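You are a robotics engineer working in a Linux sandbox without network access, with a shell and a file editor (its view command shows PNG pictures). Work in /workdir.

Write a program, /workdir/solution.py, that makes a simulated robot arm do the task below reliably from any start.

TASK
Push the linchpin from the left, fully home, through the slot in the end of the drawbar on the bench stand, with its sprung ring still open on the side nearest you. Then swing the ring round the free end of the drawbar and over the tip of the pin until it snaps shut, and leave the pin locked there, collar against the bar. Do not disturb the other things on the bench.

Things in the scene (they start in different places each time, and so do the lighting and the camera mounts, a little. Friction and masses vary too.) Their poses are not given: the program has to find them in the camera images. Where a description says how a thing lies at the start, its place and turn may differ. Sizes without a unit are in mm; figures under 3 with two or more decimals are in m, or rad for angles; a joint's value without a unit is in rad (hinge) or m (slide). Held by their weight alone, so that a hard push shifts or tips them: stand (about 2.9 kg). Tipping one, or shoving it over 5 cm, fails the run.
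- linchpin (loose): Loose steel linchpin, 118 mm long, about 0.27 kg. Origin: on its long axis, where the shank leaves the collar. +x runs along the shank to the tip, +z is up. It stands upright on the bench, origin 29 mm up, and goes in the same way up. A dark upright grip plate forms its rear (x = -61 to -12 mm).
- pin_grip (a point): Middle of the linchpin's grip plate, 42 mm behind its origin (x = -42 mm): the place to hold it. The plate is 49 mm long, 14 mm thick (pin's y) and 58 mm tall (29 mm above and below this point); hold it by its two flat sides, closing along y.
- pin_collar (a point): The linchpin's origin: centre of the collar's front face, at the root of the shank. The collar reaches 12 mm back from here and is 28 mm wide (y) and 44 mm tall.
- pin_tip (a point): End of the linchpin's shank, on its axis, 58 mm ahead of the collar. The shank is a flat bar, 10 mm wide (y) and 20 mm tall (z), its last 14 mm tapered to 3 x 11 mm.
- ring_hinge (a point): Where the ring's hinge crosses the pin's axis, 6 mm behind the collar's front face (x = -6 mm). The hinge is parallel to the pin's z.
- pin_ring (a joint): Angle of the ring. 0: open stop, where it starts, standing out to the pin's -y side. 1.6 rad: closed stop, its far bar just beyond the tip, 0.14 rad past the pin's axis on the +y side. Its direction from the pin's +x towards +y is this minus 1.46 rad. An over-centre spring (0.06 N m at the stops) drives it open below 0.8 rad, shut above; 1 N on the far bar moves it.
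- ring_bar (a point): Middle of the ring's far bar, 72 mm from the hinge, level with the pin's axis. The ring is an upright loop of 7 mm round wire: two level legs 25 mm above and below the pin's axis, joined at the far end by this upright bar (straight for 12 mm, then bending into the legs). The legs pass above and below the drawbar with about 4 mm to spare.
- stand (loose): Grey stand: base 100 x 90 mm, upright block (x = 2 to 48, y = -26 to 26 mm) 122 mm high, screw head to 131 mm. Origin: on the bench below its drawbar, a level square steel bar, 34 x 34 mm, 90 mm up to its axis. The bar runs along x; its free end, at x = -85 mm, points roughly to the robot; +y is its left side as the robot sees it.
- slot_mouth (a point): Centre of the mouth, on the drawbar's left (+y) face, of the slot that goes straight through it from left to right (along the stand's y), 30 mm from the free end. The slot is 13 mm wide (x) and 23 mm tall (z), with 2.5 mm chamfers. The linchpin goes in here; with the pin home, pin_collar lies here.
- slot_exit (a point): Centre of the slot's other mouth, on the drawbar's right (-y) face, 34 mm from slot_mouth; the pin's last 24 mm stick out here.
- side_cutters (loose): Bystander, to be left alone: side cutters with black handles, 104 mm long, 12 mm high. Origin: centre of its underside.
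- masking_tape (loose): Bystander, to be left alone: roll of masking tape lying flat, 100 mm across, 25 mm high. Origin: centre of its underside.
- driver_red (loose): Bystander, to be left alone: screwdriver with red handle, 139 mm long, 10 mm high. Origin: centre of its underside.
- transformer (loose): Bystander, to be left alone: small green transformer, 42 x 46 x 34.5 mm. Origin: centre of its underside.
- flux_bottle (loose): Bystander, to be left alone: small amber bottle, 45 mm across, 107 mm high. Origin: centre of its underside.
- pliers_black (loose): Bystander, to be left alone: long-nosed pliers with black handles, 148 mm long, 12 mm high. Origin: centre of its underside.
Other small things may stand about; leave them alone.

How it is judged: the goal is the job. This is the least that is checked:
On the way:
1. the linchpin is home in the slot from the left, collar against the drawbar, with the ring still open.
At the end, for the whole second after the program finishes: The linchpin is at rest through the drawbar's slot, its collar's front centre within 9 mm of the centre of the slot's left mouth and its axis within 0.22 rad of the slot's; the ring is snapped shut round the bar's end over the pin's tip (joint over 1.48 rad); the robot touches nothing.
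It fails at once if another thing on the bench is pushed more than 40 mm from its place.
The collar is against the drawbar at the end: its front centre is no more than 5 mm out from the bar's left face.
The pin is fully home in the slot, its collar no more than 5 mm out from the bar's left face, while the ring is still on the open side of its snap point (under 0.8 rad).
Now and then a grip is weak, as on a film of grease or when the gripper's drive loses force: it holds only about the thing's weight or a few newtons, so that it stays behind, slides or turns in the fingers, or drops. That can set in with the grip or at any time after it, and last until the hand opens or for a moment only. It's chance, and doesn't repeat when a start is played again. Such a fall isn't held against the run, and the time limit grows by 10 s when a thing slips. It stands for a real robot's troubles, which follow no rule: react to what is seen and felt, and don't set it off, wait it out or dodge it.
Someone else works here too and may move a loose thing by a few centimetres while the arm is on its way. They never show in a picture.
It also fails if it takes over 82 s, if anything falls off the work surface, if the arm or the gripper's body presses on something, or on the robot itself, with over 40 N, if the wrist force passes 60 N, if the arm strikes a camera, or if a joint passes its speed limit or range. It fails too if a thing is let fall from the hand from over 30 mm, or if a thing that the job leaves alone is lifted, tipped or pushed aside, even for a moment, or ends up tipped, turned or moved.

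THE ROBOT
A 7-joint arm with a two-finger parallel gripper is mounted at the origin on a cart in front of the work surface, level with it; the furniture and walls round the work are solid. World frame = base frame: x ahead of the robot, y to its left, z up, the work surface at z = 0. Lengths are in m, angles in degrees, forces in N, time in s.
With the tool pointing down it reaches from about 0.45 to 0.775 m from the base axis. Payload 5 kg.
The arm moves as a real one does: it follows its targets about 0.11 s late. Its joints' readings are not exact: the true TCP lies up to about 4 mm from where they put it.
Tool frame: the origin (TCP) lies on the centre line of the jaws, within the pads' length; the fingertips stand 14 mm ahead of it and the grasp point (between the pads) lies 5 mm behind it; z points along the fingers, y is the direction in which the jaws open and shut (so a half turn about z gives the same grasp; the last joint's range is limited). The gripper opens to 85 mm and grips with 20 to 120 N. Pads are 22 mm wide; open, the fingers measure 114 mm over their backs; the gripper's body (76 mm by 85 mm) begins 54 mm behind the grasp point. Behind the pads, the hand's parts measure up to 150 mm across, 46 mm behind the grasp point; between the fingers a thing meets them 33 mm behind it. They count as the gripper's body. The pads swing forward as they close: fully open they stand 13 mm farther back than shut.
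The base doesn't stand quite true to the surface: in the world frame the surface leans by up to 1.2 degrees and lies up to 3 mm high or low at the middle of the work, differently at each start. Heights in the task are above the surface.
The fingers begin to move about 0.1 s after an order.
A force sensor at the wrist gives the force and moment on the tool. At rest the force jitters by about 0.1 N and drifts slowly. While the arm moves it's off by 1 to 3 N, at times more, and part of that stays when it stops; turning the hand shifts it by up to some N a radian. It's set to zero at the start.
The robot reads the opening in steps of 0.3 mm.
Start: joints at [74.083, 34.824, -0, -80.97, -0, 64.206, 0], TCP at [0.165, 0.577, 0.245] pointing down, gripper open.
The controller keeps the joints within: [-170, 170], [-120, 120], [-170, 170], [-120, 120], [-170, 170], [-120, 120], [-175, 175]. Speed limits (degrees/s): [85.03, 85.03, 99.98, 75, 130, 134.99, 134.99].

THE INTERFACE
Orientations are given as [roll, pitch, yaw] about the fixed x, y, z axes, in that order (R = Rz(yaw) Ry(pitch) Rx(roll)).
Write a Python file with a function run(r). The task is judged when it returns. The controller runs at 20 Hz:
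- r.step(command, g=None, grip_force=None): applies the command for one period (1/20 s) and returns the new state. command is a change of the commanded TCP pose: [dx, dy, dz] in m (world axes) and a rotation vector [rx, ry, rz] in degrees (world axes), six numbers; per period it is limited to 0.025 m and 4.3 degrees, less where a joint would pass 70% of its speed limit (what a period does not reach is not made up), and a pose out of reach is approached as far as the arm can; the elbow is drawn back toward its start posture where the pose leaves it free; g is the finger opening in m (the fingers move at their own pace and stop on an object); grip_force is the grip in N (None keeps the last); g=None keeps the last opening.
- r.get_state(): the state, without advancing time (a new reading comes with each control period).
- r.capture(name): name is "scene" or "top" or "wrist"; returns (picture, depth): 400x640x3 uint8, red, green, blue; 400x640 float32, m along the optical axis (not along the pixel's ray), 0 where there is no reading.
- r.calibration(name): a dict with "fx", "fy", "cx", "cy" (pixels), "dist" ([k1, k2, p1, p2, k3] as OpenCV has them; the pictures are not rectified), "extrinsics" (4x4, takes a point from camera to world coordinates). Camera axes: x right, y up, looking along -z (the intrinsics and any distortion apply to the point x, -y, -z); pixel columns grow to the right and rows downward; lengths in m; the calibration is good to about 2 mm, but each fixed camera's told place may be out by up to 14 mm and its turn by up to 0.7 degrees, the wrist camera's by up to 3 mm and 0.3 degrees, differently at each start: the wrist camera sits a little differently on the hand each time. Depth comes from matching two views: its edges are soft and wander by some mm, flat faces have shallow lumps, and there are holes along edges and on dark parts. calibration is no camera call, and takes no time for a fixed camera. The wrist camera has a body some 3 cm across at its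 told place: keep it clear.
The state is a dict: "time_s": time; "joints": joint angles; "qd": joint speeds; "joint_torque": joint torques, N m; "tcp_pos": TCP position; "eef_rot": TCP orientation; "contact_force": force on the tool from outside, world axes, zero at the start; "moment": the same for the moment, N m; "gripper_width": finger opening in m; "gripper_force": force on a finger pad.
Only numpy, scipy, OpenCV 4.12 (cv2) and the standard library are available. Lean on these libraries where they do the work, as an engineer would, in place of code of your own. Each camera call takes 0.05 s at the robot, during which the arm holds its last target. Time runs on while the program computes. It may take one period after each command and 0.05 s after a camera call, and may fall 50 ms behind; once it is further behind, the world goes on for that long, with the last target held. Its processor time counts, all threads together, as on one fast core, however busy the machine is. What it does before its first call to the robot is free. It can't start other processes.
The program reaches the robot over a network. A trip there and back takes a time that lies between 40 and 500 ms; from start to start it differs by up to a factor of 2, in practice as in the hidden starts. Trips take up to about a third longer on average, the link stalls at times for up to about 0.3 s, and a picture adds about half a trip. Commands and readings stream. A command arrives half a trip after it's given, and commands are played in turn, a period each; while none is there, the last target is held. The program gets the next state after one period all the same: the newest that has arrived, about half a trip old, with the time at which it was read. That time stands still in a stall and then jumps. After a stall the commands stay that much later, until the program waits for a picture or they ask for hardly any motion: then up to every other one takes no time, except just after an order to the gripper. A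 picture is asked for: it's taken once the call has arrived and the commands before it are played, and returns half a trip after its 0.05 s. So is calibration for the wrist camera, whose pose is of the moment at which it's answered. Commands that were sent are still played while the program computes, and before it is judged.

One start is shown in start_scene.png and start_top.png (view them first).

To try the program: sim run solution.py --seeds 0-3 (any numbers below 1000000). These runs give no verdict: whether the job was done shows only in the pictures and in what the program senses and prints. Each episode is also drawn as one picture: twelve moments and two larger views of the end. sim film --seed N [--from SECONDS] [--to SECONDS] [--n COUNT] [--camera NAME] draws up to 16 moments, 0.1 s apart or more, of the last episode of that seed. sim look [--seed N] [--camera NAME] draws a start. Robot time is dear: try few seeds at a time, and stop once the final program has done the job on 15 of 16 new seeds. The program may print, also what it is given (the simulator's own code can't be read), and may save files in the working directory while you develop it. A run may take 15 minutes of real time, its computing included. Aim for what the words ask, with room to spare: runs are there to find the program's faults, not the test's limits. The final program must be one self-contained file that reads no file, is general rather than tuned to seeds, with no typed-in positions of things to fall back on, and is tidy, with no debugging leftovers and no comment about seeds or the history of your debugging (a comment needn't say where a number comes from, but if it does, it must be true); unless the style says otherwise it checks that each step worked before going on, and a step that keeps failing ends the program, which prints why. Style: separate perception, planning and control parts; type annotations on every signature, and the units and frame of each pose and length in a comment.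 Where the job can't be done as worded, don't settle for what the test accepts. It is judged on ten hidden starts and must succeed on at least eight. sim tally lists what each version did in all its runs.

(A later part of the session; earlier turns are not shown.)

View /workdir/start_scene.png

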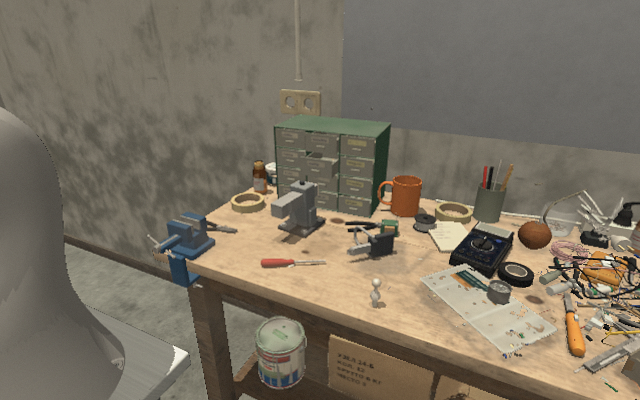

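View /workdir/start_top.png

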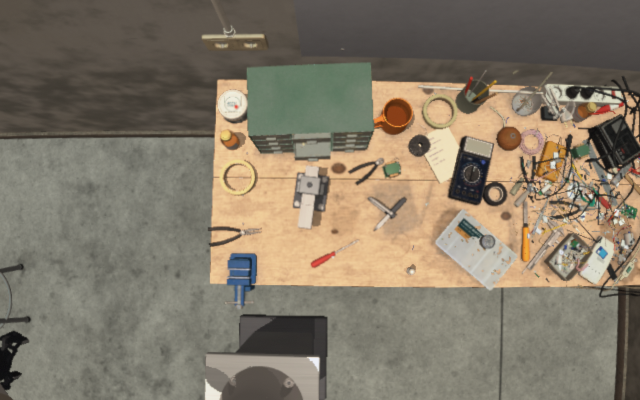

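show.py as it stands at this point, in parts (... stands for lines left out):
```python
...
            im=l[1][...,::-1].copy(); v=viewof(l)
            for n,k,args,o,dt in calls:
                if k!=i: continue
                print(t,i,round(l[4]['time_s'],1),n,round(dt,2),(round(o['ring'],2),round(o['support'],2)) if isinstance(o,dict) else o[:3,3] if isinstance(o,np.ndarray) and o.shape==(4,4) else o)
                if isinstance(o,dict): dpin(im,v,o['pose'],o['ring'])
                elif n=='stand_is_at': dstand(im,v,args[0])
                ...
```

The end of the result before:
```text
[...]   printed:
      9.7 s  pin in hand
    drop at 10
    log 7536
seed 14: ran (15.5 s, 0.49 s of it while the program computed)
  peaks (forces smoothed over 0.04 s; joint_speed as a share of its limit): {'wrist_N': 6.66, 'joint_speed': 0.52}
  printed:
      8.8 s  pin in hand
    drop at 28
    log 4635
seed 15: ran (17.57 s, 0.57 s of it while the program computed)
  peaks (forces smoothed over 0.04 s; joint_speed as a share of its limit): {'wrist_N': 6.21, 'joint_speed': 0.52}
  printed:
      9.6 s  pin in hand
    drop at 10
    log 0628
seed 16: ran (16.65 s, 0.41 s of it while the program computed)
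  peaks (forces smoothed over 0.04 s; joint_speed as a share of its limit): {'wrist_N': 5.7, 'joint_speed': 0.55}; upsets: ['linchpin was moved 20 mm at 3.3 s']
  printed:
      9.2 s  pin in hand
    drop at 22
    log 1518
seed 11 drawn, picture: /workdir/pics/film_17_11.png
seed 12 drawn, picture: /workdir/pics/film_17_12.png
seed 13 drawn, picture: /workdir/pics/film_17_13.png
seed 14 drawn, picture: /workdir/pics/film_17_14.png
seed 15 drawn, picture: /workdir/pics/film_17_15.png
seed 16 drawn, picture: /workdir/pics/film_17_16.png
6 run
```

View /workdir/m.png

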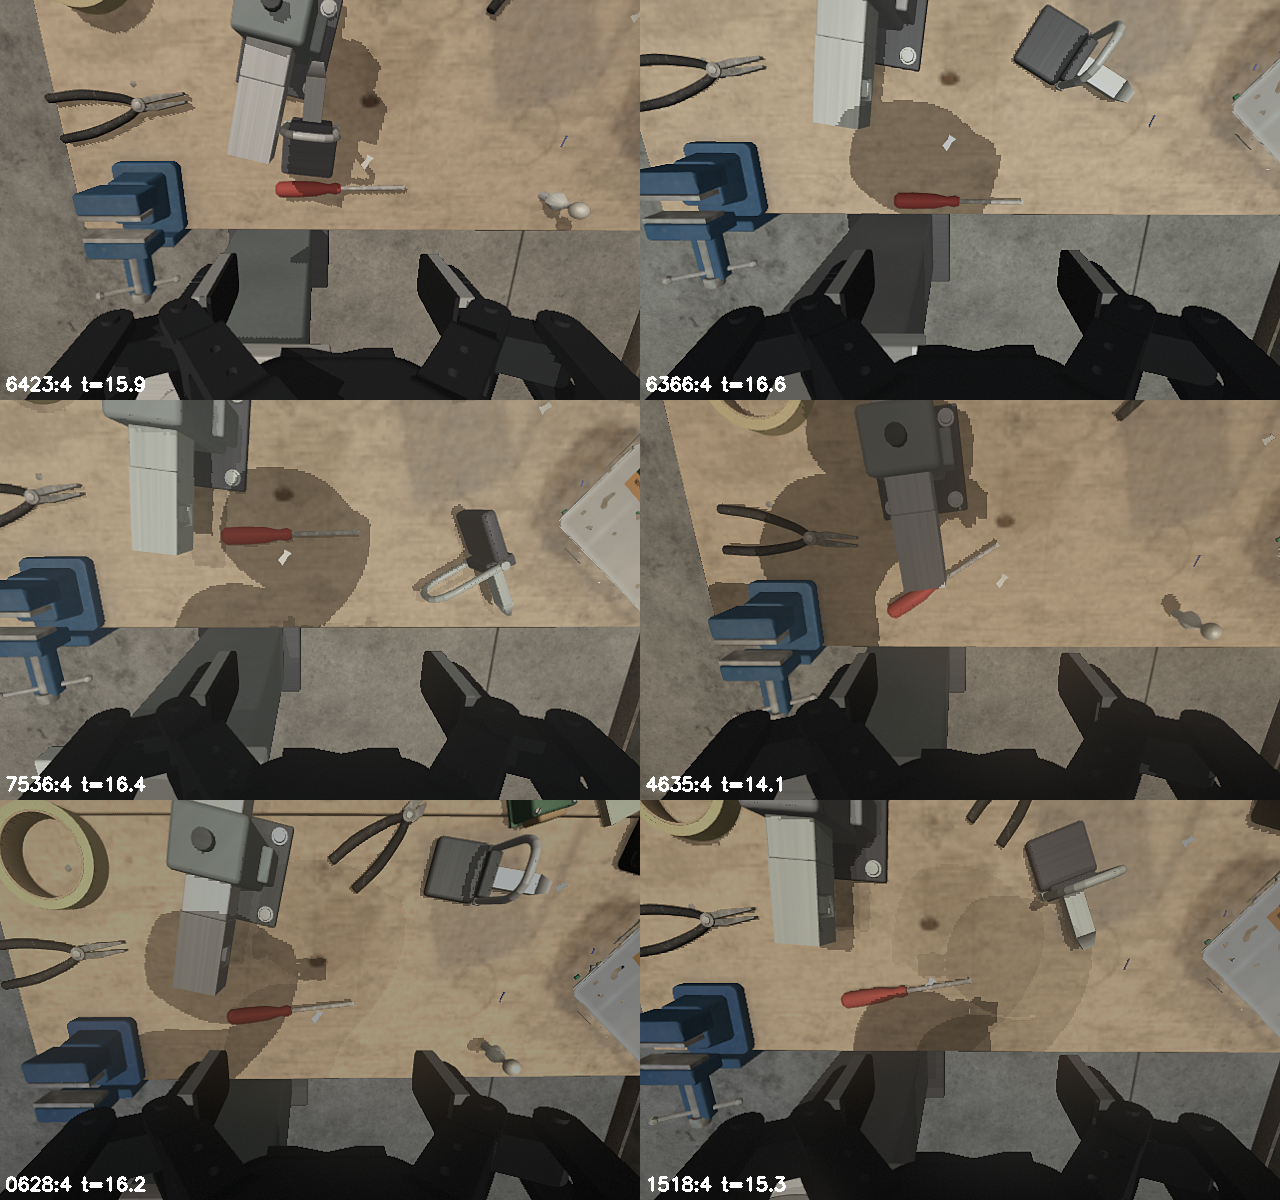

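```bash
cd /workdir; cp solution.py v1_solution.py; python3 - <<'E'
s=open('solution.py').read()
def between(a,b,new):
    global s
    i=s.index(a); j=s.index(b,i) if b else len(s); s=s[:i]+new+s[j:]
def rep(a,b):
    global s
    assert a in s,a
    s=s.replace(a,b)
rep("from scipy.spatial.transform","from scipy.spatial import cKDTree\nfrom scipy.spatial.transform")
rep('''    """A step did not work; the message says why."""
''','''    """A step did not work; the message says why."""


class GripLost(StepFailed):
    """The pin is not in the hand, or sits too badly in it to go on."""
''')
rep('''def inv(frame: Pose) -> Pose:
''','''def inv(frame: Pose) -> Pose:
    """The parent frame's pose in the frame."""
''')
rep('''STAND_FACES = [''','''def pin_side_faces() -> list[Face]:
    """The faces of the pin that show from its -y side, with the ring open."""
    flats = [Face(pose(((x0 + x1) / 2, -half_y, 0), (np.pi / 2, 0, 0)), (x1 - x0) / 2, half_z)
             for x0, x1, half_y, half_z in (PLATE, COLLAR, SHANK)]
    return [*flats, Face(ring_in_pin(0) @ pose((RING_REACH + 0.0025, 0, 0), (0, np.pi / 2, 0)), 0.011, 0.0025)]


# Corners that bound the pin with its ring open: pin frame, m.
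PIN_CORNERS = np.vstack([
    [(x, j * y, k * z) for x0, x1, y, z in (PLATE, COLLAR, SHANK) for x in (x0, x1) for j in (-1, 1) for k in (-1, 1)],
    [(PIN_TIP_X, 0, -0.0055), (PIN_TIP_X, 0, 0.0055)],
    apply(ring_in_pin(0), [(x, 0, k * z) for x, z in ((0.03, 0.0285), (0.06, 0.0285), (0.075, 0.01)) for k in (-1, 1)]),
])
# How the pin rests in the bench frame: upright, or toppled on to its +y side with the ring in the air.
UPRIGHT = pose((0, 0, PLATE[3]))
TOPPLED = pose((0, 0, 0.0155), (0, -0.142, 0)) @ pose(rotvec=(-np.pi / 2, 0, 0))

STAND_FACES = [''')
rep("PIN_AXIS_HEIGHT = 0.029          # m above the bench when the pin stands upright\n","")
rep("TAPER_X = 0.044\n","")
rep("PIN_TIP_X = 0.058\n","SHANK = (0.0, 0.044, 0.005, 0.010)    # up to where the taper begins\nPIN_TIP_X = 0.058\n")
rep("level_face(0, TAPER_X, 0.005, 0.010)","level_face(*SHANK)")
rep("TAPER_X","SHANK[1]")
rep("0.005 - 0.0035 * taper, 0.010 - 0.0045 * taper","SHANK[2] - 0.0035 * taper, SHANK[3] - 0.0045 * taper")
rep("    support: float               # share of the pin's skeleton that the picture bears out\n","")
between("def support(","def points_near",'''def is_shown(view: View, faces: Sequence[Face], thing: Pose) -> bool:
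    """Whether the picture has a surface wherever a thing at that world pose would show its faces."""
    grid = np.array([(x, y, -1) for x in np.linspace(-1, 1, 8) for y in (-1, 0, 1)])
    probes = np.vstack([apply(thing @ f.pose, grid * (f.half_x - 0.003, max(f.half_y - 0.004, 0), 0.002))
                        for f in faces])    # world, m, just under the faces
    local = apply(inv(view.camera), probes) * [1, -1, -1]
    pixels = cv2.projectPoints(local, np.zeros(3), np.zeros(3), view.matrix, view.distortion)[0][:, 0]
    framed = np.all((pixels >= 0) & (pixels < np.array(view.depth.shape[::-1]) - 1), axis=1)
    columns, rows = np.rint(pixels[framed]).astype(int).T
    seen = view.depth[rows, columns]
    beyond = (seen - local[framed, 2])[seen > 0]    # m along the optical axis
    unhidden = beyond > -0.012
    return bool(np.sum(unhidden & (beyond < 0.006)) > 0.85 * max(np.sum(unhidden), 0.5 * len(probes)))


''')
between("def fit_pin(","def without_hand",'''def fit_pin(view: View, points: Array, guess: Pose, ring: float, free: Sequence[int]) -> Pin | None:
    """Refine a guess of the pin's world pose and ring angle (rad) on world points (m) of the view."""
    guess = fit_faces(points, pin_faces(ring), guess, free, (0.012, 0.008, 0.005, 0.004))
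    ring = fit_ring(apply(inv(guess), points))
    guess = fit_faces(points, pin_faces(ring), guess, free, (0.003, 0.0025))
    return Pin(guess, ring) if is_shown(view, pin_faces(ring), guess) else None


def fit_toppled_pin(view: View, points: Array, guess: Pose) -> Pin | None:
    """Refine a guess of the world pose of the pin lying ring up, on world points (m) of the view."""
    faces = pin_side_faces()
    guess = fit_faces(points, faces, guess, (0, 1, 2, 4), (0.006, 0.004))
    guess = fit_faces(points, faces, guess, range(6), (0.004, 0.003, 0.0025))
    return Pin(guess, 0) if is_shown(view, faces, guess) else None


''')
between("class Perception:",None,'''class Perception:
    """Finds the stand, the pin and the obstacles in views."""

    def __init__(self) -> None:
        stand = solid_points(stand_distance, (BAR_END_X, -0.03, 0.1), (0.07, 0.03, 0.125))
        self.stand_outline = Outline(stand, np.eye(4), np.radians(np.arange(-48, 49, 6)))
        pin = solid_points(lambda p: pin_distance(p, 0), (-0.062, -0.08, -0.03), (0.06, 0.016, 0.03))
        yaws = np.radians(np.arange(0, 360, 8))
        self.upright_outline = Outline(pin, UPRIGHT, yaws)
        self.toppled_outline = Outline(pin, TOPPLED, yaws)

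    def rough_stand(self, view: View) -> Pose:
        """The stand's world pose, good to a few cm, from the overhead view."""
        misfit, stand = self.stand_outline.find(view, fit_bench(view), *ARM_RANGE)[0]
        if misfit > 0.6:
            raise StepFailed("the stand is not to be seen on the bench")
        return stand

    def rough_pins(self, view: View) -> list[Pose]:
        """World poses at which the overhead view may show the pin, the likeliest first."""
        found: list[Pose] = []
        for _, pin in self.upright_outline.find(view, fit_bench(view), *ARM_RANGE):
            if all(np.linalg.norm((pin - other)[:3, 3]) > 0.08 for other in found):
                found.append(pin)
        return found[:3]

    def stand(self, view: View, guess: Pose) -> Pose:
        """The stand's world pose from a wrist view, looked for within some cm of the guess (world)."""
        _, rough = self.stand_outline.find(view, fit_bench(view), guess[:2, 3] - 0.07, guess[:2, 3] + 0.07)[0]
        stand = self.refit_stand(view, rough)
        if not is_shown(view, STAND_FACES, stand):
            raise StepFailed("the stand is not where it was seen")
        return stand

    @staticmethod
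    def refit_stand(view: View, stand: Pose) -> Pose:
        """Refine the stand's world pose, keeping it square to the bench."""
        points = points_near(view, apply(stand, (-0.02, 0, BAR_TOP_Z)), 0.09)
        for gates in ((0.010,), (0.005, 0.0025)):
            x, y, z = apply(inv(stand), points).T
            bar = (np.abs(z - BAR_TOP_Z) < 0.003) & (x < 0.01)
            block = (np.abs(z - BLOCK_TOP_Z) < 0.003) & (x > -0.01) & (x < 0.06)
            stand = fit_faces(points[(bar | block) & (np.abs(y) < 0.04)], STAND_FACES, stand, (0, 1, 2, 5), gates)
        return stand

    @staticmethod
    def stand_is_at(view: View, stand: Pose) -> bool:
        """Whether a wrist view from the slot's side shows the bar's left edge and end at that world pose."""
        x, y, z = apply(inv(stand), points_near(view, apply(stand, (SLOT_X, 0, BAR_TOP_Z)), 0.09)).T
        top = (np.abs(z - BAR_TOP_Z) < 0.003) & (y < BAR_HALF + 0.04) & (x < -0.01)
        return bool(np.sum(top) > 50 and abs(np.percentile(x[top], 1) - BAR_END_X) < 0.005
                    and abs(np.percentile(y[top], 95) - BAR_HALF) < 0.004)

    def pin_on_bench(self, view: View, centre: Array, radius: float) -> Pin | None:
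        """The pin in a wrist view, if it rests on the bench within a radius (m) of a world x, y (m)."""
        bench = fit_bench(view)
        for outline in (self.upright_outline, self.toppled_outline):
            for _, rough in outline.find(view, bench, centre - radius, centre + radius)[:6]:
                points = points_near(view, rough[:3, 3], 0.09)
                heights = apply(inv(bench), points)[:, 2]    # m above the bench
                if outline is self.upright_outline:
                    pin = fit_pin(view, points[heights > 0.016], rough, 0, (0, 1, 2, 4, 5))
                else:
                    pin = fit_toppled_pin(view, points[heights > 0.008], rough)
                if pin is not None:
                    return pin
        return None

    @staticmethod
    def pin_in_hand(view: View, tool: Pose, pin_in_tool: Pose) -> Pin | None:
        """The pin between the pads of the tool (world); it may have slid or turned from pin_in_tool."""
        points = points_near(view, tool[:3, 3], 0.13)
        for turn in (0, -0.25, 0.25, -0.5, 0.5, -0.75, -1.0, -1.25, -1.5):    # rad about the tool's y
            for slide in (0, 0.015, 0.03):                                    # m along the tool's z
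                guess = tool @ pose((0, 0, slide), (0, turn, 0)) @ pin_in_tool
                pin = fit_pin(view, points, guess, 0, (0, 1, 2, 4, 5))
                if pin is not None:
                    return fit_pin(view, points, pin.pose, 0, (0, 1, 2, 4, 5)) or pin
        return None

    @staticmethod
    def pin_in_slot(view: View, stand: Pose, guess: Pose) -> Pin | None:
        """The pin where it sticks in the bar, at or behind the guess; all poses in the world."""
        points = points_near(view, guess[:3, 3], 0.09)
        local = apply(inv(stand), points)
        points = points[(stand_distance(local) > 0.003) & (local[:, 2] > 0.05)]
        for back in (0, 0.008, 0.016):    # m along the pin
            start = guess @ pose((-back, 0, 0))
            pin = fit_pin(view, points, start, fit_ring(apply(inv(start), points)), range(6))
            if pin is not None:
                return fit_pin(view, points, pin.pose, pin.ring, range(6)) or pin
        return None

    @staticmethod
    def obstacles(view: View, pin: Pose, least_height: float) -> Array:
        """World points (m) at least so high (m) over the bench, less those on the pin at a world pose."""
        points = view.points[view.smooth][::5]
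        points = points[(apply(inv(fit_bench(view)), points)[:, 2] > least_height) & (points[:, 0] > ARM_RANGE[0][0])
                        & (points[:, 1] < ARM_RANGE[1][1])]
        return points[pin_distance(apply(inv(pin), points), 0) > 0.015]


# =============================================================================
# Planning
# =============================================================================

POINT_DOWN = pose(rotvec=(np.pi, 0, 0))
# The tool in the pin frame: on the grip plate, towards the pin's centre of mass, camera over the shank.
GRASP_IN_PIN = pose((-0.033, 0, 0.003)) @ POINT_DOWN
SURVEY_Z = 0.22                  # m, world height of the TCP for wide views and empty travel
CARRY_Z = 0.16                   # m, world height of the TCP at which the held pin clears the bar
HOVER_Z = 0.095                  # m, world height of the TCP at which the fingers clear the upright pin
APPROACH_GAP = PIN_TIP_X + 0.006    # m from the collar to the bar before the tip goes in
PAD_HALF_WIDTH = 0.011           # m along the tool's x
PUSH_RADIUS = 0.068              # m from the hinge to the middle of the fingertips as they push the ring

SHOULDER = np.array([0, 0, 0.36])    # world, m
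WRIST_TO_TCP = 0.286             # m
LEAST_FOLD, MOST_FOLD = 0.425, 0.78    # m from shoulder to wrist, within the elbow's range
WRIST_RANGE = np.radians(168)    # rad, turn of the tool either way from the arm's heading
# Balls that cover the fingers, hand, wrist and camera: x, y, z in the tool frame and radius, m.
HAND_BALLS = np.array([
    (0, -0.022, 0, 0.016), (0, 0.022, 0, 0.016), (0, -0.03, -0.025, 0.02), (0, 0.03, -0.025, 0.02),
    (0, -0.045, -0.055, 0.026), (0, 0.045, -0.055, 0.026), (0, 0, -0.1, 0.05), (0, 0, -0.15, 0.055),
    (0, 0, -0.21, 0.07), (0, 0, -WRIST_TO_TCP, 0.1), (0.073, 0, -0.128, 0.035)])


def at_height(tool: Pose, z: float) -> Pose:
    """The world pose moved to a height (m)."""
    return shifted(tool, (0, 0, z - tool[2, 3]))


def turned(tool: Pose, rotvec: Vector) -> Pose:
    """The world pose turned in place by a rotation vector (rad, world axes)."""
    return pose(tool[:3, 3], rotvec) @ shifted(tool, -tool[:3, 3])


'''+s[s.index("def to_polar"):s.index("def pin_lookout")].replace('''def within_wrist_range(tool: Pose) -> Pose:
    """The nearest world tool pose that the last joint can turn to."""''','''def within_wrist_range(tool: Pose, limit: float = WRIST_RANGE) -> Pose:
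    """The nearest world tool pose with the wrist turned by no more than the limit (rad)."""''').replace("-WRIST_RANGE, WRIST_RANGE","-limit, limit")+'''def is_toppled(pin: Pose) -> bool:
    """Whether the pin at a world pose lies on its side."""
    return bool(pin[2, 2] < 0.7)


def pin_lookout(pin: Pose, z: float) -> Pose:
    """World tool pose at a height (m) over the grip plate, for a pin at a world pose."""
    level = pose(pin[:3, 3], (0, 0, np.arctan2(pin[1, 0], pin[0, 0])))
    return reachable(at_height(level @ GRASP_IN_PIN, z))


def stand_survey(stand: Pose, like: Pose) -> Pose:
    """World tool pose high before the stand, turned as much like another (world) as keeps it in view."""
    polar = to_polar(at_height(stand @ pose((-0.1, 0, 0)) @ POINT_DOWN, SURVEY_Z))
    polar[3] = to_polar(like)[3]
    return reachable(within_wrist_range(from_polar(polar), np.radians(60)))


def stand_lookout(stand: Pose) -> Pose:
    """World tool pose from which the camera sees the bar and its block beside the held pin."""
    return reachable(stand @ shifted(HOME_IN_STAND, (-0.058, 0.008, 0.065)) @ GRASP_IN_PIN)


def slot_lookout(stand: Pose) -> Pose:
    """World pose of the empty tool from which the camera sees the pin in the bar."""
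    return reachable(stand @ shifted(HOME_IN_STAND, (-0.015, 0.01, 0.065)) @ GRASP_IN_PIN)


def round_the_stand(stand: Pose, start: Pose, goal: Pose) -> list[Pose]:
    """World tool poses up from the start and on to the goal, passing before the bar's free end."""
    start = at_height(start, max(start[2, 3], goal[2, 3]))
    first, last = to_polar(start), to_polar(goal)
    path = [start]
    for share in np.linspace(0, 1, 9)[1:-1]:
        tool = from_polar(first + share * (last - first))
        x, y, _ = apply(inv(stand), tool[:3, 3])
        front = BAR_END_X - 0.03 + 1.5 * max(abs(y) - 0.06, 0)    # stand x, m
        path.append(reachable(shifted(tool, min(front - x, 0) * stand[:3, 0])))
    return [*path, goal]


def pin_before_slot(stand: Pose, gap: float) -> Pose:
    """World pose of the pin on the slot's axis with its collar a gap (m) from the bar."""
    return stand @ HOME_IN_STAND @ pose((-gap, 0, 0))


def collar_gap(stand: Pose, pin: Pose) -> float:
    """How far (m) the collar stands off the bar's left face; poses in the world."""
    return float(apply(inv(stand), pin[:3, 3])[1] - BAR_HALF)


def behind_plate(stand: Pose, pin: Pose, space: float) -> Pose:
    """World pose of the shut fingers a space (m) behind the grip plate of the pin (world) in the slot."""
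    level = pin_before_slot(stand, collar_gap(stand, pin))
    return reachable(level @ pose((PLATE[0] - PAD_HALF_WIDTH - space, 0, 0.004)) @ POINT_DOWN)


def ring_sweep(stand: Pose, pin: Pin, last: float) -> list[Pose]:
    """World poses of the shut fingers from behind the ring round the bar's end to a ring angle (rad)."""
    level = pin_before_slot(stand, collar_gap(stand, pin.pose))
    tool_in_ring = pose((PUSH_RADIUS, -PAD_HALF_WIDTH - RING_WIRE, 0.017), (0, 0, np.pi / 2)) @ POINT_DOWN
    first = min(pin.ring - 0.2, last - 0.2)
    return [reachable(level @ ring_in_pin(ring) @ tool_in_ring) for ring in np.linspace(first, last, 14)]


def slip_between(before: Pose, after: Pose) -> float:
    """How far (m) the pin's ends have moved between two of its poses in the same frame."""
    ends = [(PLATE[0], 0, 0), (PIN_TIP_X, 0, 0)]
    return float(np.linalg.norm(apply(before, ends) - apply(after, ends), axis=1).max())


def fit_to_insert(pin_in_tool: Pose) -> bool:
    """Whether the pads still have the plate well enough, and straight enough, to put the pin in."""
    x, _, z = inv(pin_in_tool)[:3, 3]                       # TCP in the pin frame, m
    nose_down = rotvec_of(GRASP_IN_PIN @ pin_in_tool)[1]    # rad
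    return bool(-0.055 < x < -0.022 and z < 0.028 and -0.1 < nose_down < 0.5)


def just_over(bench: Pose, pin: Pose, space: float) -> Pose:
    """The pin's world pose moved up or down until it is a space (m) over the bench frame (world)."""
    return shifted(pin, (0, 0, space - apply(inv(bench) @ pin, PIN_CORNERS)[:, 2].min()))


@dataclass
class Handling:
    """A way to move the pin near the bench."""
    tool_in_pin: Pose
    pins: list[Pose]             # world poses that the pin passes

    @property
    def tools(self) -> list[Pose]:
        """World poses that the tool passes."""
        return [pin @ self.tool_in_pin for pin in self.pins]


class RecoveryPlanner:
    """Chooses how to put down a pin that has slipped, and how to stand up one that has toppled."""

    def __init__(self, bench: Pose, spot: Pose, obstacles: Array) -> None:
        """bench: its frame in the world; spot: world pose where the pin once stood; obstacles: world, m."""
        self.bench = bench
        self.obstacles = cKDTree(obstacles)
        middle = apply(inv(bench) @ spot, (0, -0.015, 0))    # of the pin's footprint: bench frame, m
        self.spots = [bench @ pose((*middle[:2], 0), (0, 0, yaw)) for yaw in np.radians(np.arange(0, 360, 20))]

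    def room(self, plan: Handling) -> float:
        """Least distance (m) from the hand and the pin to an obstacle; -1 if the arm can't follow."""
        for tool in plan.tools:
            _, _, _, turn, sideways, outward = to_polar(tool)
            fold = np.linalg.norm(apply(tool, (0, 0, -WRIST_TO_TCP)) - SHOULDER)
            if not (LEAST_FOLD < fold < MOST_FOLD and abs(turn) + abs(sideways) < WRIST_RANGE and -0.2 < outward < 0.8):
                return -1.0
        hand = self.obstacles.query([apply(tool, HAND_BALLS[:, :3]) for tool in plan.tools])[0] - HAND_BALLS[:, 3]
        pin = self.obstacles.query([apply(pin, PIN_CORNERS) for pin in plan.pins[1:] or plan.pins])[0] - 0.005
        return float(min(hand.min(), pin.min()))

    def roomiest(self, plans: Sequence[Handling], least: float) -> Handling | None:
        """The plan with the most room, if that is over `least` (m)."""
        rooms = [self.room(plan) for plan in plans]
        return plans[int(np.argmax(rooms))] if max(rooms) > least else None

    @staticmethod
    def ring_grasps(leans: Iterable[float]) -> list[Pose]:
        """Tool poses in the pin frame that pinch the ring's far bar, leaning (rad) to the pin's +z."""
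        return [ring_in_pin(0) @ pose((RING_REACH - 0.003, 0, 0), (0, -np.pi / 2 - lean, 0)) @ pose(rotvec=(0, 0, flip))
                for lean in leans for flip in (0, np.pi)]

    def rolls(self, toppled: Pose) -> list[Handling]:
        """The ways to roll a toppled pin (world) upright where it lies."""
        local = inv(self.bench) @ toppled
        upright = (self.bench @ pose((*local[:2, 3], 0), (0, 0, np.arctan2(local[1, 0], local[0, 0])))
                   @ shifted(UPRIGHT, (0, 0.015, 0)))
        roll, shift = rotvec_of(upright @ inv(toppled)), (upright - toppled)[:3, 3]
        rolling = [just_over(self.bench, shifted(turned(toppled, share * roll), share * shift), 0.005)
                   for share in np.linspace(0, 1, 7)]
        pins = [toppled, *rolling, just_over(self.bench, upright, 0.002)]
        return [Handling(grasp, pins) for grasp in self.ring_grasps(np.radians((35, 50)))]

    def stand_up(self, toppled: Pose) -> Handling | None:
        """How to roll the pin (world) upright where it lies, if there is room."""
        flat_on_bench = abs((inv(self.bench) @ toppled)[2, 3] - TOPPLED[2, 3]) < 0.004
        return self.roomiest(self.rolls(toppled), 0.008) if flat_on_bench else None

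    def fetch_out(self, toppled: Pose) -> Handling:
        """How to lift the pin (world) by its ring and lay it where there is room to stand it up."""
        roll = self.roomiest([plan for spot in self.spots for plan in self.rolls(spot @ TOPPLED)], 0.008)
        grasps = self.ring_grasps(np.radians((0, -15, 15)))
        plan = roll and self.roomiest([Handling(grasp, [toppled, roll.pins[0]]) for grasp in grasps], -0.003)
        if plan is None:
            raise StepFailed("the pin has toppled where there is no room to stand it up")
        return plan

    def put_down(self, pin_in_tool: Pose) -> Pose:
        """World tool pose that holds a slipped pin on the bench, as near upright as the hand can lean."""
        nose_down = rotvec_of(GRASP_IN_PIN @ pin_in_tool)[1]    # rad
        tilted = pose((0, 0.015, 0), (0, nose_down - np.clip(nose_down, -0.5, 0.9), 0))    # pin in a spot's frame
        plan = self.roomiest([Handling(inv(pin_in_tool), [just_over(self.bench, spot @ tilted, 0)])
                              for spot in self.spots], 0)
        if plan is None:
            raise StepFailed("there is no room to put the pin down")
        return plan.tools[0]


# =============================================================================
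# Control
# =============================================================================

PERIOD = 0.05                    # s
LIGHT_GRIP, FIRM_GRIP = 20.0, 90.0    # N
GRASP_OPENING = 0.045            # m
FAST, STEADY, SLOW = 0.45, 0.18, 0.07    # m/s
HOME_GAP = 0.0025                # m, the most that the collar may be seen to stand off the bar
SAFE_GAP = 0.018                 # m, collar gap up to which the slot holds the pin by itself
TRIES = 4


'''+s[s.index("class Arm:"):s.index("    def move(self")]+'''    def move(self, *waypoints: Pose, speed: float = FAST, max_force: float = 22.0) -> None:
        """Pass world tool poses at up to `speed` (m/s); back off if the force changes by max_force (N)."""
        bias = self.force
        for _ in range(3):
            path = trajectory([self.target, *waypoints], speed, PERIOD)
            for index, target in enumerate(path):
                self.command(target)
                if np.linalg.norm(self.force - bias) > max_force:
                    for earlier in path[:index][:-13:-1]:
                        self.command(earlier)
                    self.settle()
                    raise StepFailed("the hand met something on its way")
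            if self.settle():
                return
            if np.linalg.norm(self.force - bias) > max_force:
                raise StepFailed("the hand met something at the end of its move")
            waypoints = waypoints[-1:]
        raise StepFailed("the arm cannot reach the pose it needs")

    def hop(self, goal: Pose, speed: float = FAST) -> None:
        """Go to a world tool pose, crossing at its height or the present one, whichever is greater."""
        z = max(self.target[2, 3], goal[2, 3])    # world, m
        self.move(at_height(self.target, z), at_height(goal, z), goal, speed=speed)

    def order_fingers(self, opening: float, force: float = LIGHT_GRIP) -> None:
        """Start the fingers towards an opening (m) with a grip force (N)."""
        self.state = self.robot.step([0.0] * 6, opening, force)

    def set_fingers(self, opening: float) -> None:
        """Move the fingers to an opening (m), or until they close on something."""
        closing = opening < self.opening
        self.order_fingers(opening)
        pressing = 0
        for _ in range(36):
            self.command(self.target)
            pressing = pressing + 1 if closing and self.state["gripper_force"] > 1 else 0
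            if abs(self.opening - opening) < 0.0015 or pressing > 2:
                return

    def grip(self, thickness: float) -> None:
        """Close gently on something of a thickness (m), then squeeze."""
        self.set_fingers(thickness + 0.004)
        self.set_fingers(0)
        self.order_fingers(0, FIRM_GRIP)
        self.wait(0.35)

    def grips(self, thickness: float) -> bool:
        """Whether the fingers stand as they would on something of that thickness (m)."""
        return abs(self.opening - thickness) < 0.003

    def push(self, direction: Array, free: float, most: float, stop_force: float) -> None:
        """Advance along a world unit vector, yielding sideways, until it is resisted by stop_force (N).

        It goes briskly for the distance expected to be free (m), then creeps up to `most` (m).
        """
        bias, start = self.wait(0.2), self.target[:3, 3]
        travel = 0.0    # m
        while travel < most:
            force = self.force - bias
            if -force @ direction > stop_force + (2 if travel < free else 0) or np.linalg.norm(force) > 15:
                self.command(shifted(self.target, direction * (direction @ (self.tool - self.target)[:3, 3])))
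                break
            side = force - direction * (force @ direction)
            side = side - np.clip(side, -1.2, 1.2)    # N; less than this may be the sensor's error
            speed = np.clip(3 * (free - travel), 0.004, 0.008 if side.any() else 0.02)    # m/s
            give = np.clip(0.001 * side, -0.004, 0.004)                                   # m/s
            self.command(shifted(self.target, (direction * speed + give) * PERIOD))
            travel = direction @ (self.target[:3, 3] - start)
        self.settle()

'''+s[s.index("    def look(self"):s.index("# =============================================================================\n# The job")]+'''class Job:
    """The steps of the task, each checked before the next."""

    def __init__(self, robot: Any) -> None:
        self.see = Perception()
        self.arm = Arm(robot)
        overhead = self.arm.look("top")
        self.stand = self.see.rough_stand(overhead)      # world, latest estimate
        self.haunts = self.see.rough_pins(overhead)      # world poses near which to look for the pin
        self.pin = self.haunts[0]                        # world, where it last rested
        self.spot: Pose | None = None                    # world, where it stood before it was first touched
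        self.bench = np.eye(4)                           # bench frame in the world, latest estimate
        self.obstacles = self.see.obstacles(overhead, self.pin, 0.07)    # world points, m
        self.pin_in_tool: Pose | None = None             # latest estimate; None while the hand is empty

    def say(self, text: str) -> None:
        print(f"{self.arm.state['time_s']:5.1f} s  {text}")

    def run(self) -> None:
        self.arm.order_fingers(GRASP_OPENING)
        self.persist("finding the stand", self.survey_stand)
        self.persist("putting the pin in", self.seat_pin)
        self.persist("locking the pin", self.lock_pin)
        self.say("done: the pin is home and its ring is shut")

    def persist(self, name: str, step: Callable[[], None]) -> None:
        """Do a step, trying again a few times if it fails."""
        reason = ""
        for _ in range(TRIES):
            try:
                return step()
            except StepFailed as failure:
                reason = str(failure)
                self.say(f"{name}: {reason}")
        raise StepFailed(f"{name} failed {TRIES} times, last because {reason}")

    def survey_stand(self) -> None:
        self.arm.hop(stand_survey(self.stand, pin_lookout(self.pin, SURVEY_Z)))
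        self.stand = self.see.stand(self.arm.look(), self.stand)

    def seat_pin(self) -> None:
        """Bring the pin, from the bench or from the hand, into the slot and let go of it."""
        try:
            if self.pin_in_tool is None:
                self.pick_up()
            self.line_up()
            self.insert()
        except GripLost:
            self.put_back()
            raise

    # ---- Getting the pin into the hand

    def find_pin(self) -> View:
        """Look from above at the places where the pin may rest; returns the view that shows it."""
        for haunt in self.haunts:
            self.arm.hop(pin_lookout(haunt, SURVEY_Z - 0.03))
            view = self.arm.look()
            pin = self.see.pin_on_bench(view, haunt[:2, 3], 0.07) or self.see.pin_on_bench(view, haunt[:2, 3], 0.16)
            if pin is not None:
                self.note_rest(pin.pose)
                self.bench = fit_bench(view)
                if self.spot is None:
                    self.spot = pin.pose
                    self.obstacles = np.vstack([self.obstacles, self.see.obstacles(view, pin.pose, 0.006)])
                return view
        raise StepFailed("the pin is not to be seen on the bench with its ring open")

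    def note_rest(self, pin: Pose) -> None:
        """Remember the world pose at which the pin rests on the bench."""
        self.pin, self.haunts = pin, [pin]

    def pick_up(self) -> None:
        arm = self.arm
        arm.order_fingers(GRASP_OPENING)
        for _ in range(TRIES):
            view = self.find_pin()
            if not is_toppled(self.pin):
                break
            self.right_pin(view)
        else:
            raise StepFailed("the pin will not stand upright")
        for _ in range(TRIES):
            expected = self.pin
            arm.hop(pin_lookout(expected, HOVER_Z))
            pin = self.see.pin_on_bench(arm.look(), expected[:2, 3], 0.06)
            if pin is None or is_toppled(pin.pose):
                raise StepFailed("the pin does not stand where it was seen")
            self.note_rest(pin.pose)
            if slip_between(expected, pin.pose) < 0.008:
                break
        grasp = reachable(self.pin @ GRASP_IN_PIN)
        arm.move(at_height(grasp, HOVER_Z - 0.005), grasp, speed=SLOW, max_force=8)
        arm.grip(2 * PLATE[2])
        if not arm.grips(2 * PLATE[2]):
            arm.set_fingers(GRASP_OPENING)
            raise StepFailed("the fingers did not close on the grip plate")
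        self.pin_in_tool = inv(GRASP_IN_PIN)
        self.sight_held_pin(arm.look())
        arm.move(shifted(grasp, (0, 0, 0.015)), speed=SLOW, max_force=35)
        if self.sight_held_pin(arm.look()) > 0.004:
            raise GripLost("the pin slipped as it was lifted")
        self.say("pin in hand")

    def sight_held_pin(self, view: View) -> float:
        """Update the pin's pose in the hand; returns how far (m) it has slipped."""
        if not self.arm.grips(2 * PLATE[2]):
            raise GripLost("the pin has dropped out of the hand")
        pin = self.see.pin_in_hand(view, self.arm.tool, self.pin_in_tool)
        if pin is None:
            raise GripLost("the pin is not to be seen in the hand with its ring open")
        before, self.pin_in_tool = self.pin_in_tool, inv(self.arm.tool) @ pin.pose
        if not fit_to_insert(self.pin_in_tool):
            raise GripLost("the pin has slipped too far in the hand")
        return slip_between(before, self.pin_in_tool)

    # ---- Recovering from a slip

    def put_back(self) -> None:
        """Empty the hand: set the pin on the bench if it is still held, else note where it may have fallen."""
        arm = self.arm
        lost_at = arm.target @ inv(GRASP_IN_PIN)    # world
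        away = np.linalg.norm((lost_at - self.pin)[:2, 3]) > 0.03
        if away and arm.grips(2 * PLATE[2]):
            place = RecoveryPlanner(self.bench, self.spot, self.obstacles).put_down(self.pin_in_tool)
            arm.move(*round_the_stand(self.stand, arm.target, at_height(place, SURVEY_Z)), speed=STEADY)
        if arm.grips(2 * PLATE[2]):
            self.lower_pin()
            self.note_rest(arm.target @ self.pin_in_tool)
        else:
            between = shifted(lost_at, (self.pin - lost_at)[:3, 3] / 2)
            self.haunts = [between, self.pin, lost_at, self.spot]
        self.pin_in_tool = None
        arm.set_fingers(GRASP_OPENING)

    def lower_pin(self) -> None:
        """Bring the held pin down on the bench and let it settle between the loosened pads."""
        arm = self.arm
        for space in (0.03, 0.0015):    # m under the pin
            pin = self.see.pin_in_hand(arm.look(), arm.tool, self.pin_in_tool)
            if pin is None:
                drop = arm.target[2, 3] - (self.pin @ GRASP_IN_PIN)[2, 3]    # m
                if arm.grips(2 * PLATE[2]):
                    arm.push(np.array([0, 0, -1.0]), drop - 0.07, drop, 3)
                break
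            self.pin_in_tool = inv(arm.tool) @ pin.pose
            lowered = just_over(self.bench, pin.pose, space) @ inv(self.pin_in_tool)
            if lowered[2, 3] < arm.target[2, 3]:
                arm.move(lowered, speed=STEADY if space > 0.01 else 0.04)
        arm.set_fingers(2 * PLATE[2] + 0.004)
        arm.wait(0.3)

    def right_pin(self, view: View) -> None:
        """Take the toppled pin by its ring and stand it up, or first lay it where there is room for that."""
        arm = self.arm
        planner = RecoveryPlanner(self.bench, self.spot,
                                  np.vstack([self.obstacles, self.see.obstacles(view, self.pin, 0.006)]))
        roll = planner.stand_up(self.pin)
        plan = roll or planner.fetch_out(self.pin)
        self.say("standing the toppled pin up" if roll else "moving the toppled pin into the open")
        first, *onward = plan.tools
        back_off = pose((0, 0, -0.035))    # tool frame, m
        arm.hop(first @ back_off)
        arm.move(first, speed=SLOW, max_force=8)
        arm.grip(2 * RING_WIRE)
        try:
            if not arm.grips(2 * RING_WIRE):
                raise StepFailed("the fingers did not close on the ring")
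            if roll:
                arm.move(*onward, speed=SLOW)
            else:
                arm.move(at_height(first, CARRY_Z), speed=SLOW)
                arm.move(*round_the_stand(self.stand, arm.target, at_height(onward[0], SURVEY_Z)), speed=STEADY)
                arm.move(shifted(onward[0], (0, 0, 0.003)), speed=0.1)
            self.haunts = [plan.pins[-1], self.pin]
        finally:
            arm.set_fingers(GRASP_OPENING)
        arm.move(arm.target @ back_off, speed=STEADY)

    # ---- Putting the pin in

    def line_up(self) -> None:
        """Measure the stand and the held pin in one picture, and bring the tip before the slot."""
        arm = self.arm
        arm.move(*round_the_stand(self.stand, arm.target, stand_lookout(self.stand)), speed=STEADY)
        for _ in range(TRIES):
            view, expected = arm.look(), self.stand
            self.sight_held_pin(view)
            try:
                self.stand = self.see.stand(view, expected)
            except StepFailed:
                arm.hop(reachable(stand_lookout(expected) @ pose((0, 0.03, -0.06))))
                self.stand = self.see.stand(arm.look(), expected)
            if np.linalg.norm((self.stand - expected)[:3, 3]) < 0.008:
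                break
            arm.hop(stand_lookout(self.stand), STEADY)
        back = self.tool_for(APPROACH_GAP + 0.012)
        arm.move(at_height(back, arm.target[2, 3]), back, self.tool_for(APPROACH_GAP), speed=0.12, max_force=10)
        for _ in range(TRIES):
            view = arm.look()
            slip = self.sight_held_pin(view)
            if not self.see.stand_is_at(view, self.stand):
                raise StepFailed("the stand has moved")
            arm.move(self.tool_for(APPROACH_GAP), speed=SLOW, max_force=8)
            if slip < 0.002:
                return
        raise GripLost("the pin keeps slipping in the hand")

    def tool_for(self, gap: float) -> Pose:
        """World tool pose that holds the pin on the slot's axis, its collar a gap (m) from the bar."""
        return pin_before_slot(self.stand, gap) @ inv(self.pin_in_tool)

    def insert(self) -> None:
        """Push the pin in until the collar bears; let go if the slot holds it, else draw it out again."""
        arm = self.arm
        ready = arm.target
        arm.push(-self.stand[:3, 1], APPROACH_GAP - 0.002, APPROACH_GAP + 0.006, 3)
        pin = self.see.pin_in_slot(arm.look(), self.stand, arm.tool @ self.pin_in_tool)
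        seated = pin.pose if pin else arm.tool @ self.pin_in_tool
        if collar_gap(self.stand, seated) > SAFE_GAP or not (pin or arm.grips(2 * PLATE[2])):
            arm.move(ready, speed=0.04)
            self.sight_held_pin(arm.look())
            raise StepFailed("the pin stuck on its way into the slot")
        self.say(f"pin in the slot, collar {1000 * collar_gap(self.stand, seated):.1f} mm off the bar")
        self.pin, self.pin_in_tool = seated, None
        arm.set_fingers(GRASP_OPENING)

    # ---- Locking it

    def lock_pin(self) -> None:
        """See that the pin is home, then shut the ring and see that both hold."""
        pin = self.ensure_home()
        if pin.ring < RING_SHUT:
            self.shut_ring(pin)
            if self.ensure_home().ring < RING_SHUT:
                raise StepFailed("the ring did not snap shut")

    def inspect(self) -> Pin:
        """Lift the hand clear and measure the pin in the bar."""
        self.arm.hop(slot_lookout(self.stand), STEADY)
        view, before = self.arm.look(), self.stand
        self.stand = self.see.stand(view, before)
        pin = self.see.pin_in_slot(view, self.stand, self.stand @ inv(before) @ self.pin)
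        if pin is None:
            raise StepFailed("the pin is not to be seen in the slot")
        self.pin = pin.pose
        self.say(f"collar {1000 * collar_gap(self.stand, pin.pose):.1f} mm off the bar, ring at {pin.ring:.2f} rad")
        return pin

    def ensure_home(self) -> Pin:
        """Measure the pin, and if its collar stands off the bar press it home with the fingertips."""
        pin = self.inspect()
        gap = collar_gap(self.stand, pin.pose)    # m
        if gap > HOME_GAP:
            space = 0.012    # m between the fingers and the plate as they come down
            start = behind_plate(self.stand, pin.pose, space)
            self.lower_fingertips(start)
            self.arm.push(-self.stand[:3, 1], space - 0.006, space + gap + 0.003, 8)
            self.arm.move(start, speed=SLOW)
            self.pin = shifted(pin.pose, -gap * self.stand[:3, 1])
            pin = self.inspect()
            if collar_gap(self.stand, pin.pose) > HOME_GAP:
                raise StepFailed("the collar is not against the bar")
        return pin

    def shut_ring(self, pin: Pin) -> None:
        """Push the ring well past its snap point; its spring does the rest."""
        sweep = ring_sweep(self.stand, pin, RING_SNAP + 0.45)
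        self.lower_fingertips(sweep[0])
        self.arm.move(*sweep[1:], speed=0.05, max_force=10)

    def lower_fingertips(self, goal: Pose) -> None:
        """Shut the empty fingers and bring them down to a world tool pose."""
        self.arm.order_fingers(0)
        self.arm.move(at_height(goal, self.arm.target[2, 3]), speed=STEADY)
        self.arm.set_fingers(0)
        self.arm.move(goal, speed=SLOW, max_force=8)


def run(r: Any) -> None:
    try:
        Job(r).run()
    except StepFailed as failure:
        print(f"Stopped: {failure}.")
''')
between("    def rest_force","    def settle",'''    def wait(self, duration: float) -> Array:
        """Hold still while the readings advance by a duration (s); returns their mean force (N, world axes)."""
        readings, end = [], self.state["time_s"] + duration
        while self.state["time_s"] < end:
            self.command(self.target)
            readings.append(self.force)
        return np.mean(readings, axis=0)

''')
open('solution.py','w').write(s)
E
sed -i "s/(round(o\['ring'\],2),round(o\['support'\],2))/round(o['ring'],2)/" show.py
cat > t4.py <<'E'
from show import *
import time
see=Perception(); ims=[]
for t in '6423 6366 7536 4635 0628 1518'.split():
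    log,tr,calls=load(t); v=viewof(log[4]); t0=time.time()
    p=see.pin_on_bench(v,toolof(log[4][4])[:2,3]+[.03,0],.16); im=log[4][1][...,::-1].copy(); print(t,time.time()-t0)
    if p:
        dpin(im,v,p.pose,p.ring); b=fit_bench(v); print((inv(b)@p.pose)[2],TOPPLED[2])
        spot=calls[2][3]['pose']
        ob=np.vstack([see.obstacles(viewof(log[0]),calls[1][3],.07),see.obstacles(viewof(log[1]),spot,.006),see.obstacles(v,p.pose,.006)])
        if is_toppled(p.pose):
            t0=time.time();pl=RecoveryPlanner(b,spot,ob); print([round(pl.room(x),3) for x in pl.rolls(p.pose)],[round(max(pl.room(x) for x in pl.rolls(s@TOPPLED)),3) for s in pl.spots],time.time()-t0)
            try: print(pl.room(pl.fetch_out(p.pose)))
            except StepFailed as e: print(e)
    ims.append(im)
cv2.imwrite('m.png',np.vstack([np.hstack(ims[i:i+2]) for i in range(0,len(ims),2)]))
for t in '0604 5475 5457 9474 4811 8470'.split():
    log,tr,calls=load(t); out=[]
    for n,k,a,o,dt in calls:
        v=viewof(log[k])
        if n=='pin_on_bench': out.append(bool(see.pin_on_bench(v,a[0][:2,3],.07)))
        if n=='pin_in_hand': out.append(bool(see.pin_in_hand(v,*a)))
        if n=='stand': st=see.stand(v,*a); st0=st
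        if n=='pin_in_slot':
            if k>6: st=see.stand(v,st); out.append((apply(inv(st0)@st,(SLOT_X,0,0))*1e3+[55,0,0]).round(1).tolist())
            p=see.pin_in_slot(v,st,a[1]); out.append(p and (round(collar_gap(st,p.pose)*1e3,1),round(p.ring,2)))
    print(t,out)
E
python3 t4.py
```

View /workdir/m.png

```text
6423 0.549264669418335
6366 0.40749526023864746
[ 0.1445 -0.9895 -0.0021  0.0153] [ 0.1415 -0.9899  0.      0.0155]
[-1.0, -1.0, -1.0, -1.0] [-1.0, -1.0, -1.0, -1.0, -1.0, -1.0, -0.022, 0.022, -1.0, -1.0, -1.0, -1.0, -1.0, -1.0, -1.0, 0.027, 0.022, -1.0] 0.12299442291259766
0.03305693051852902
7536 0.6360058784484863
4635 0.49112725257873535
0628 0.6061248779296875
[ 0.0531 -0.9976  0.0454  0.0142] [ 0.1415 -0.9899  0.      0.0155]
[-1.0, -1.0, -1.0, -1.0] [-1.0, -1.0, -1.0, -1.0, -1.0, -1.0, -1.0, -0.037, -0.027, -1.0, -1.0, -1.0, -1.0, -1.0, -1.0, -0.065, -0.028, -1.0] 0.0910189151763916
the pin has toppled where there is no room to stand it up
1518 0.35706496238708496
[ 0.1429 -0.9897  0.0009  0.0154] [ 0.1415 -0.9899  0.      0.0155]
[-1.0, -1.0, -1.0, -1.0] [-1.0, -1.0, -1.0, -1.0, -1.0, -1.0, -0.086, 0.006, -1.0, -1.0, -1.0, -1.0, -1.0, -1.0, -1.0, 0.013, -0.002, -1.0] 0.14180994033813477
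0.02680640879015531
0604 [True, True, True, True, True, (-0.7, 0.0), [0.4, -0.3, 0.2], (0.0, 0.0), [0.5, -1.1, 0.3], (-0.6, 1.6)]
5475 [True, True, True, True, True, (-1.3, 0.0), [0.5, -1.8, 0.0], (1.0, 0.0), [0.6, -1.8, 0.1], (-1.1, 1.6)]
5457 [True, True, True, True, True, (-1.6, 0.0), [0.1, -1.1, 0.2], (0.6, 0.0), [0.3, -1.1, 0.3], (-0.4, 1.6)]
9474 [True, True, True, True, True, (-1.4, 0.0), [0.4, -0.5, 0.2], (-0.5, 0.0), [0.3, -1.6, 0.2], (-0.8, 1.6)]
4811 [True, True, True, True, True, (-1.1, 0.0), [-0.0, -1.7, 0.0], (1.1, 0.0), [0.2, -1.4, 0.1], (-0.2, 1.6)]
8470 [True, True, True, True, True, (-1.2, 0.0), [0.4, -0.6, -0.1], (0.0, 0.0), [0.6, -0.9, -0.0], (-1.8, 1.6)]
```

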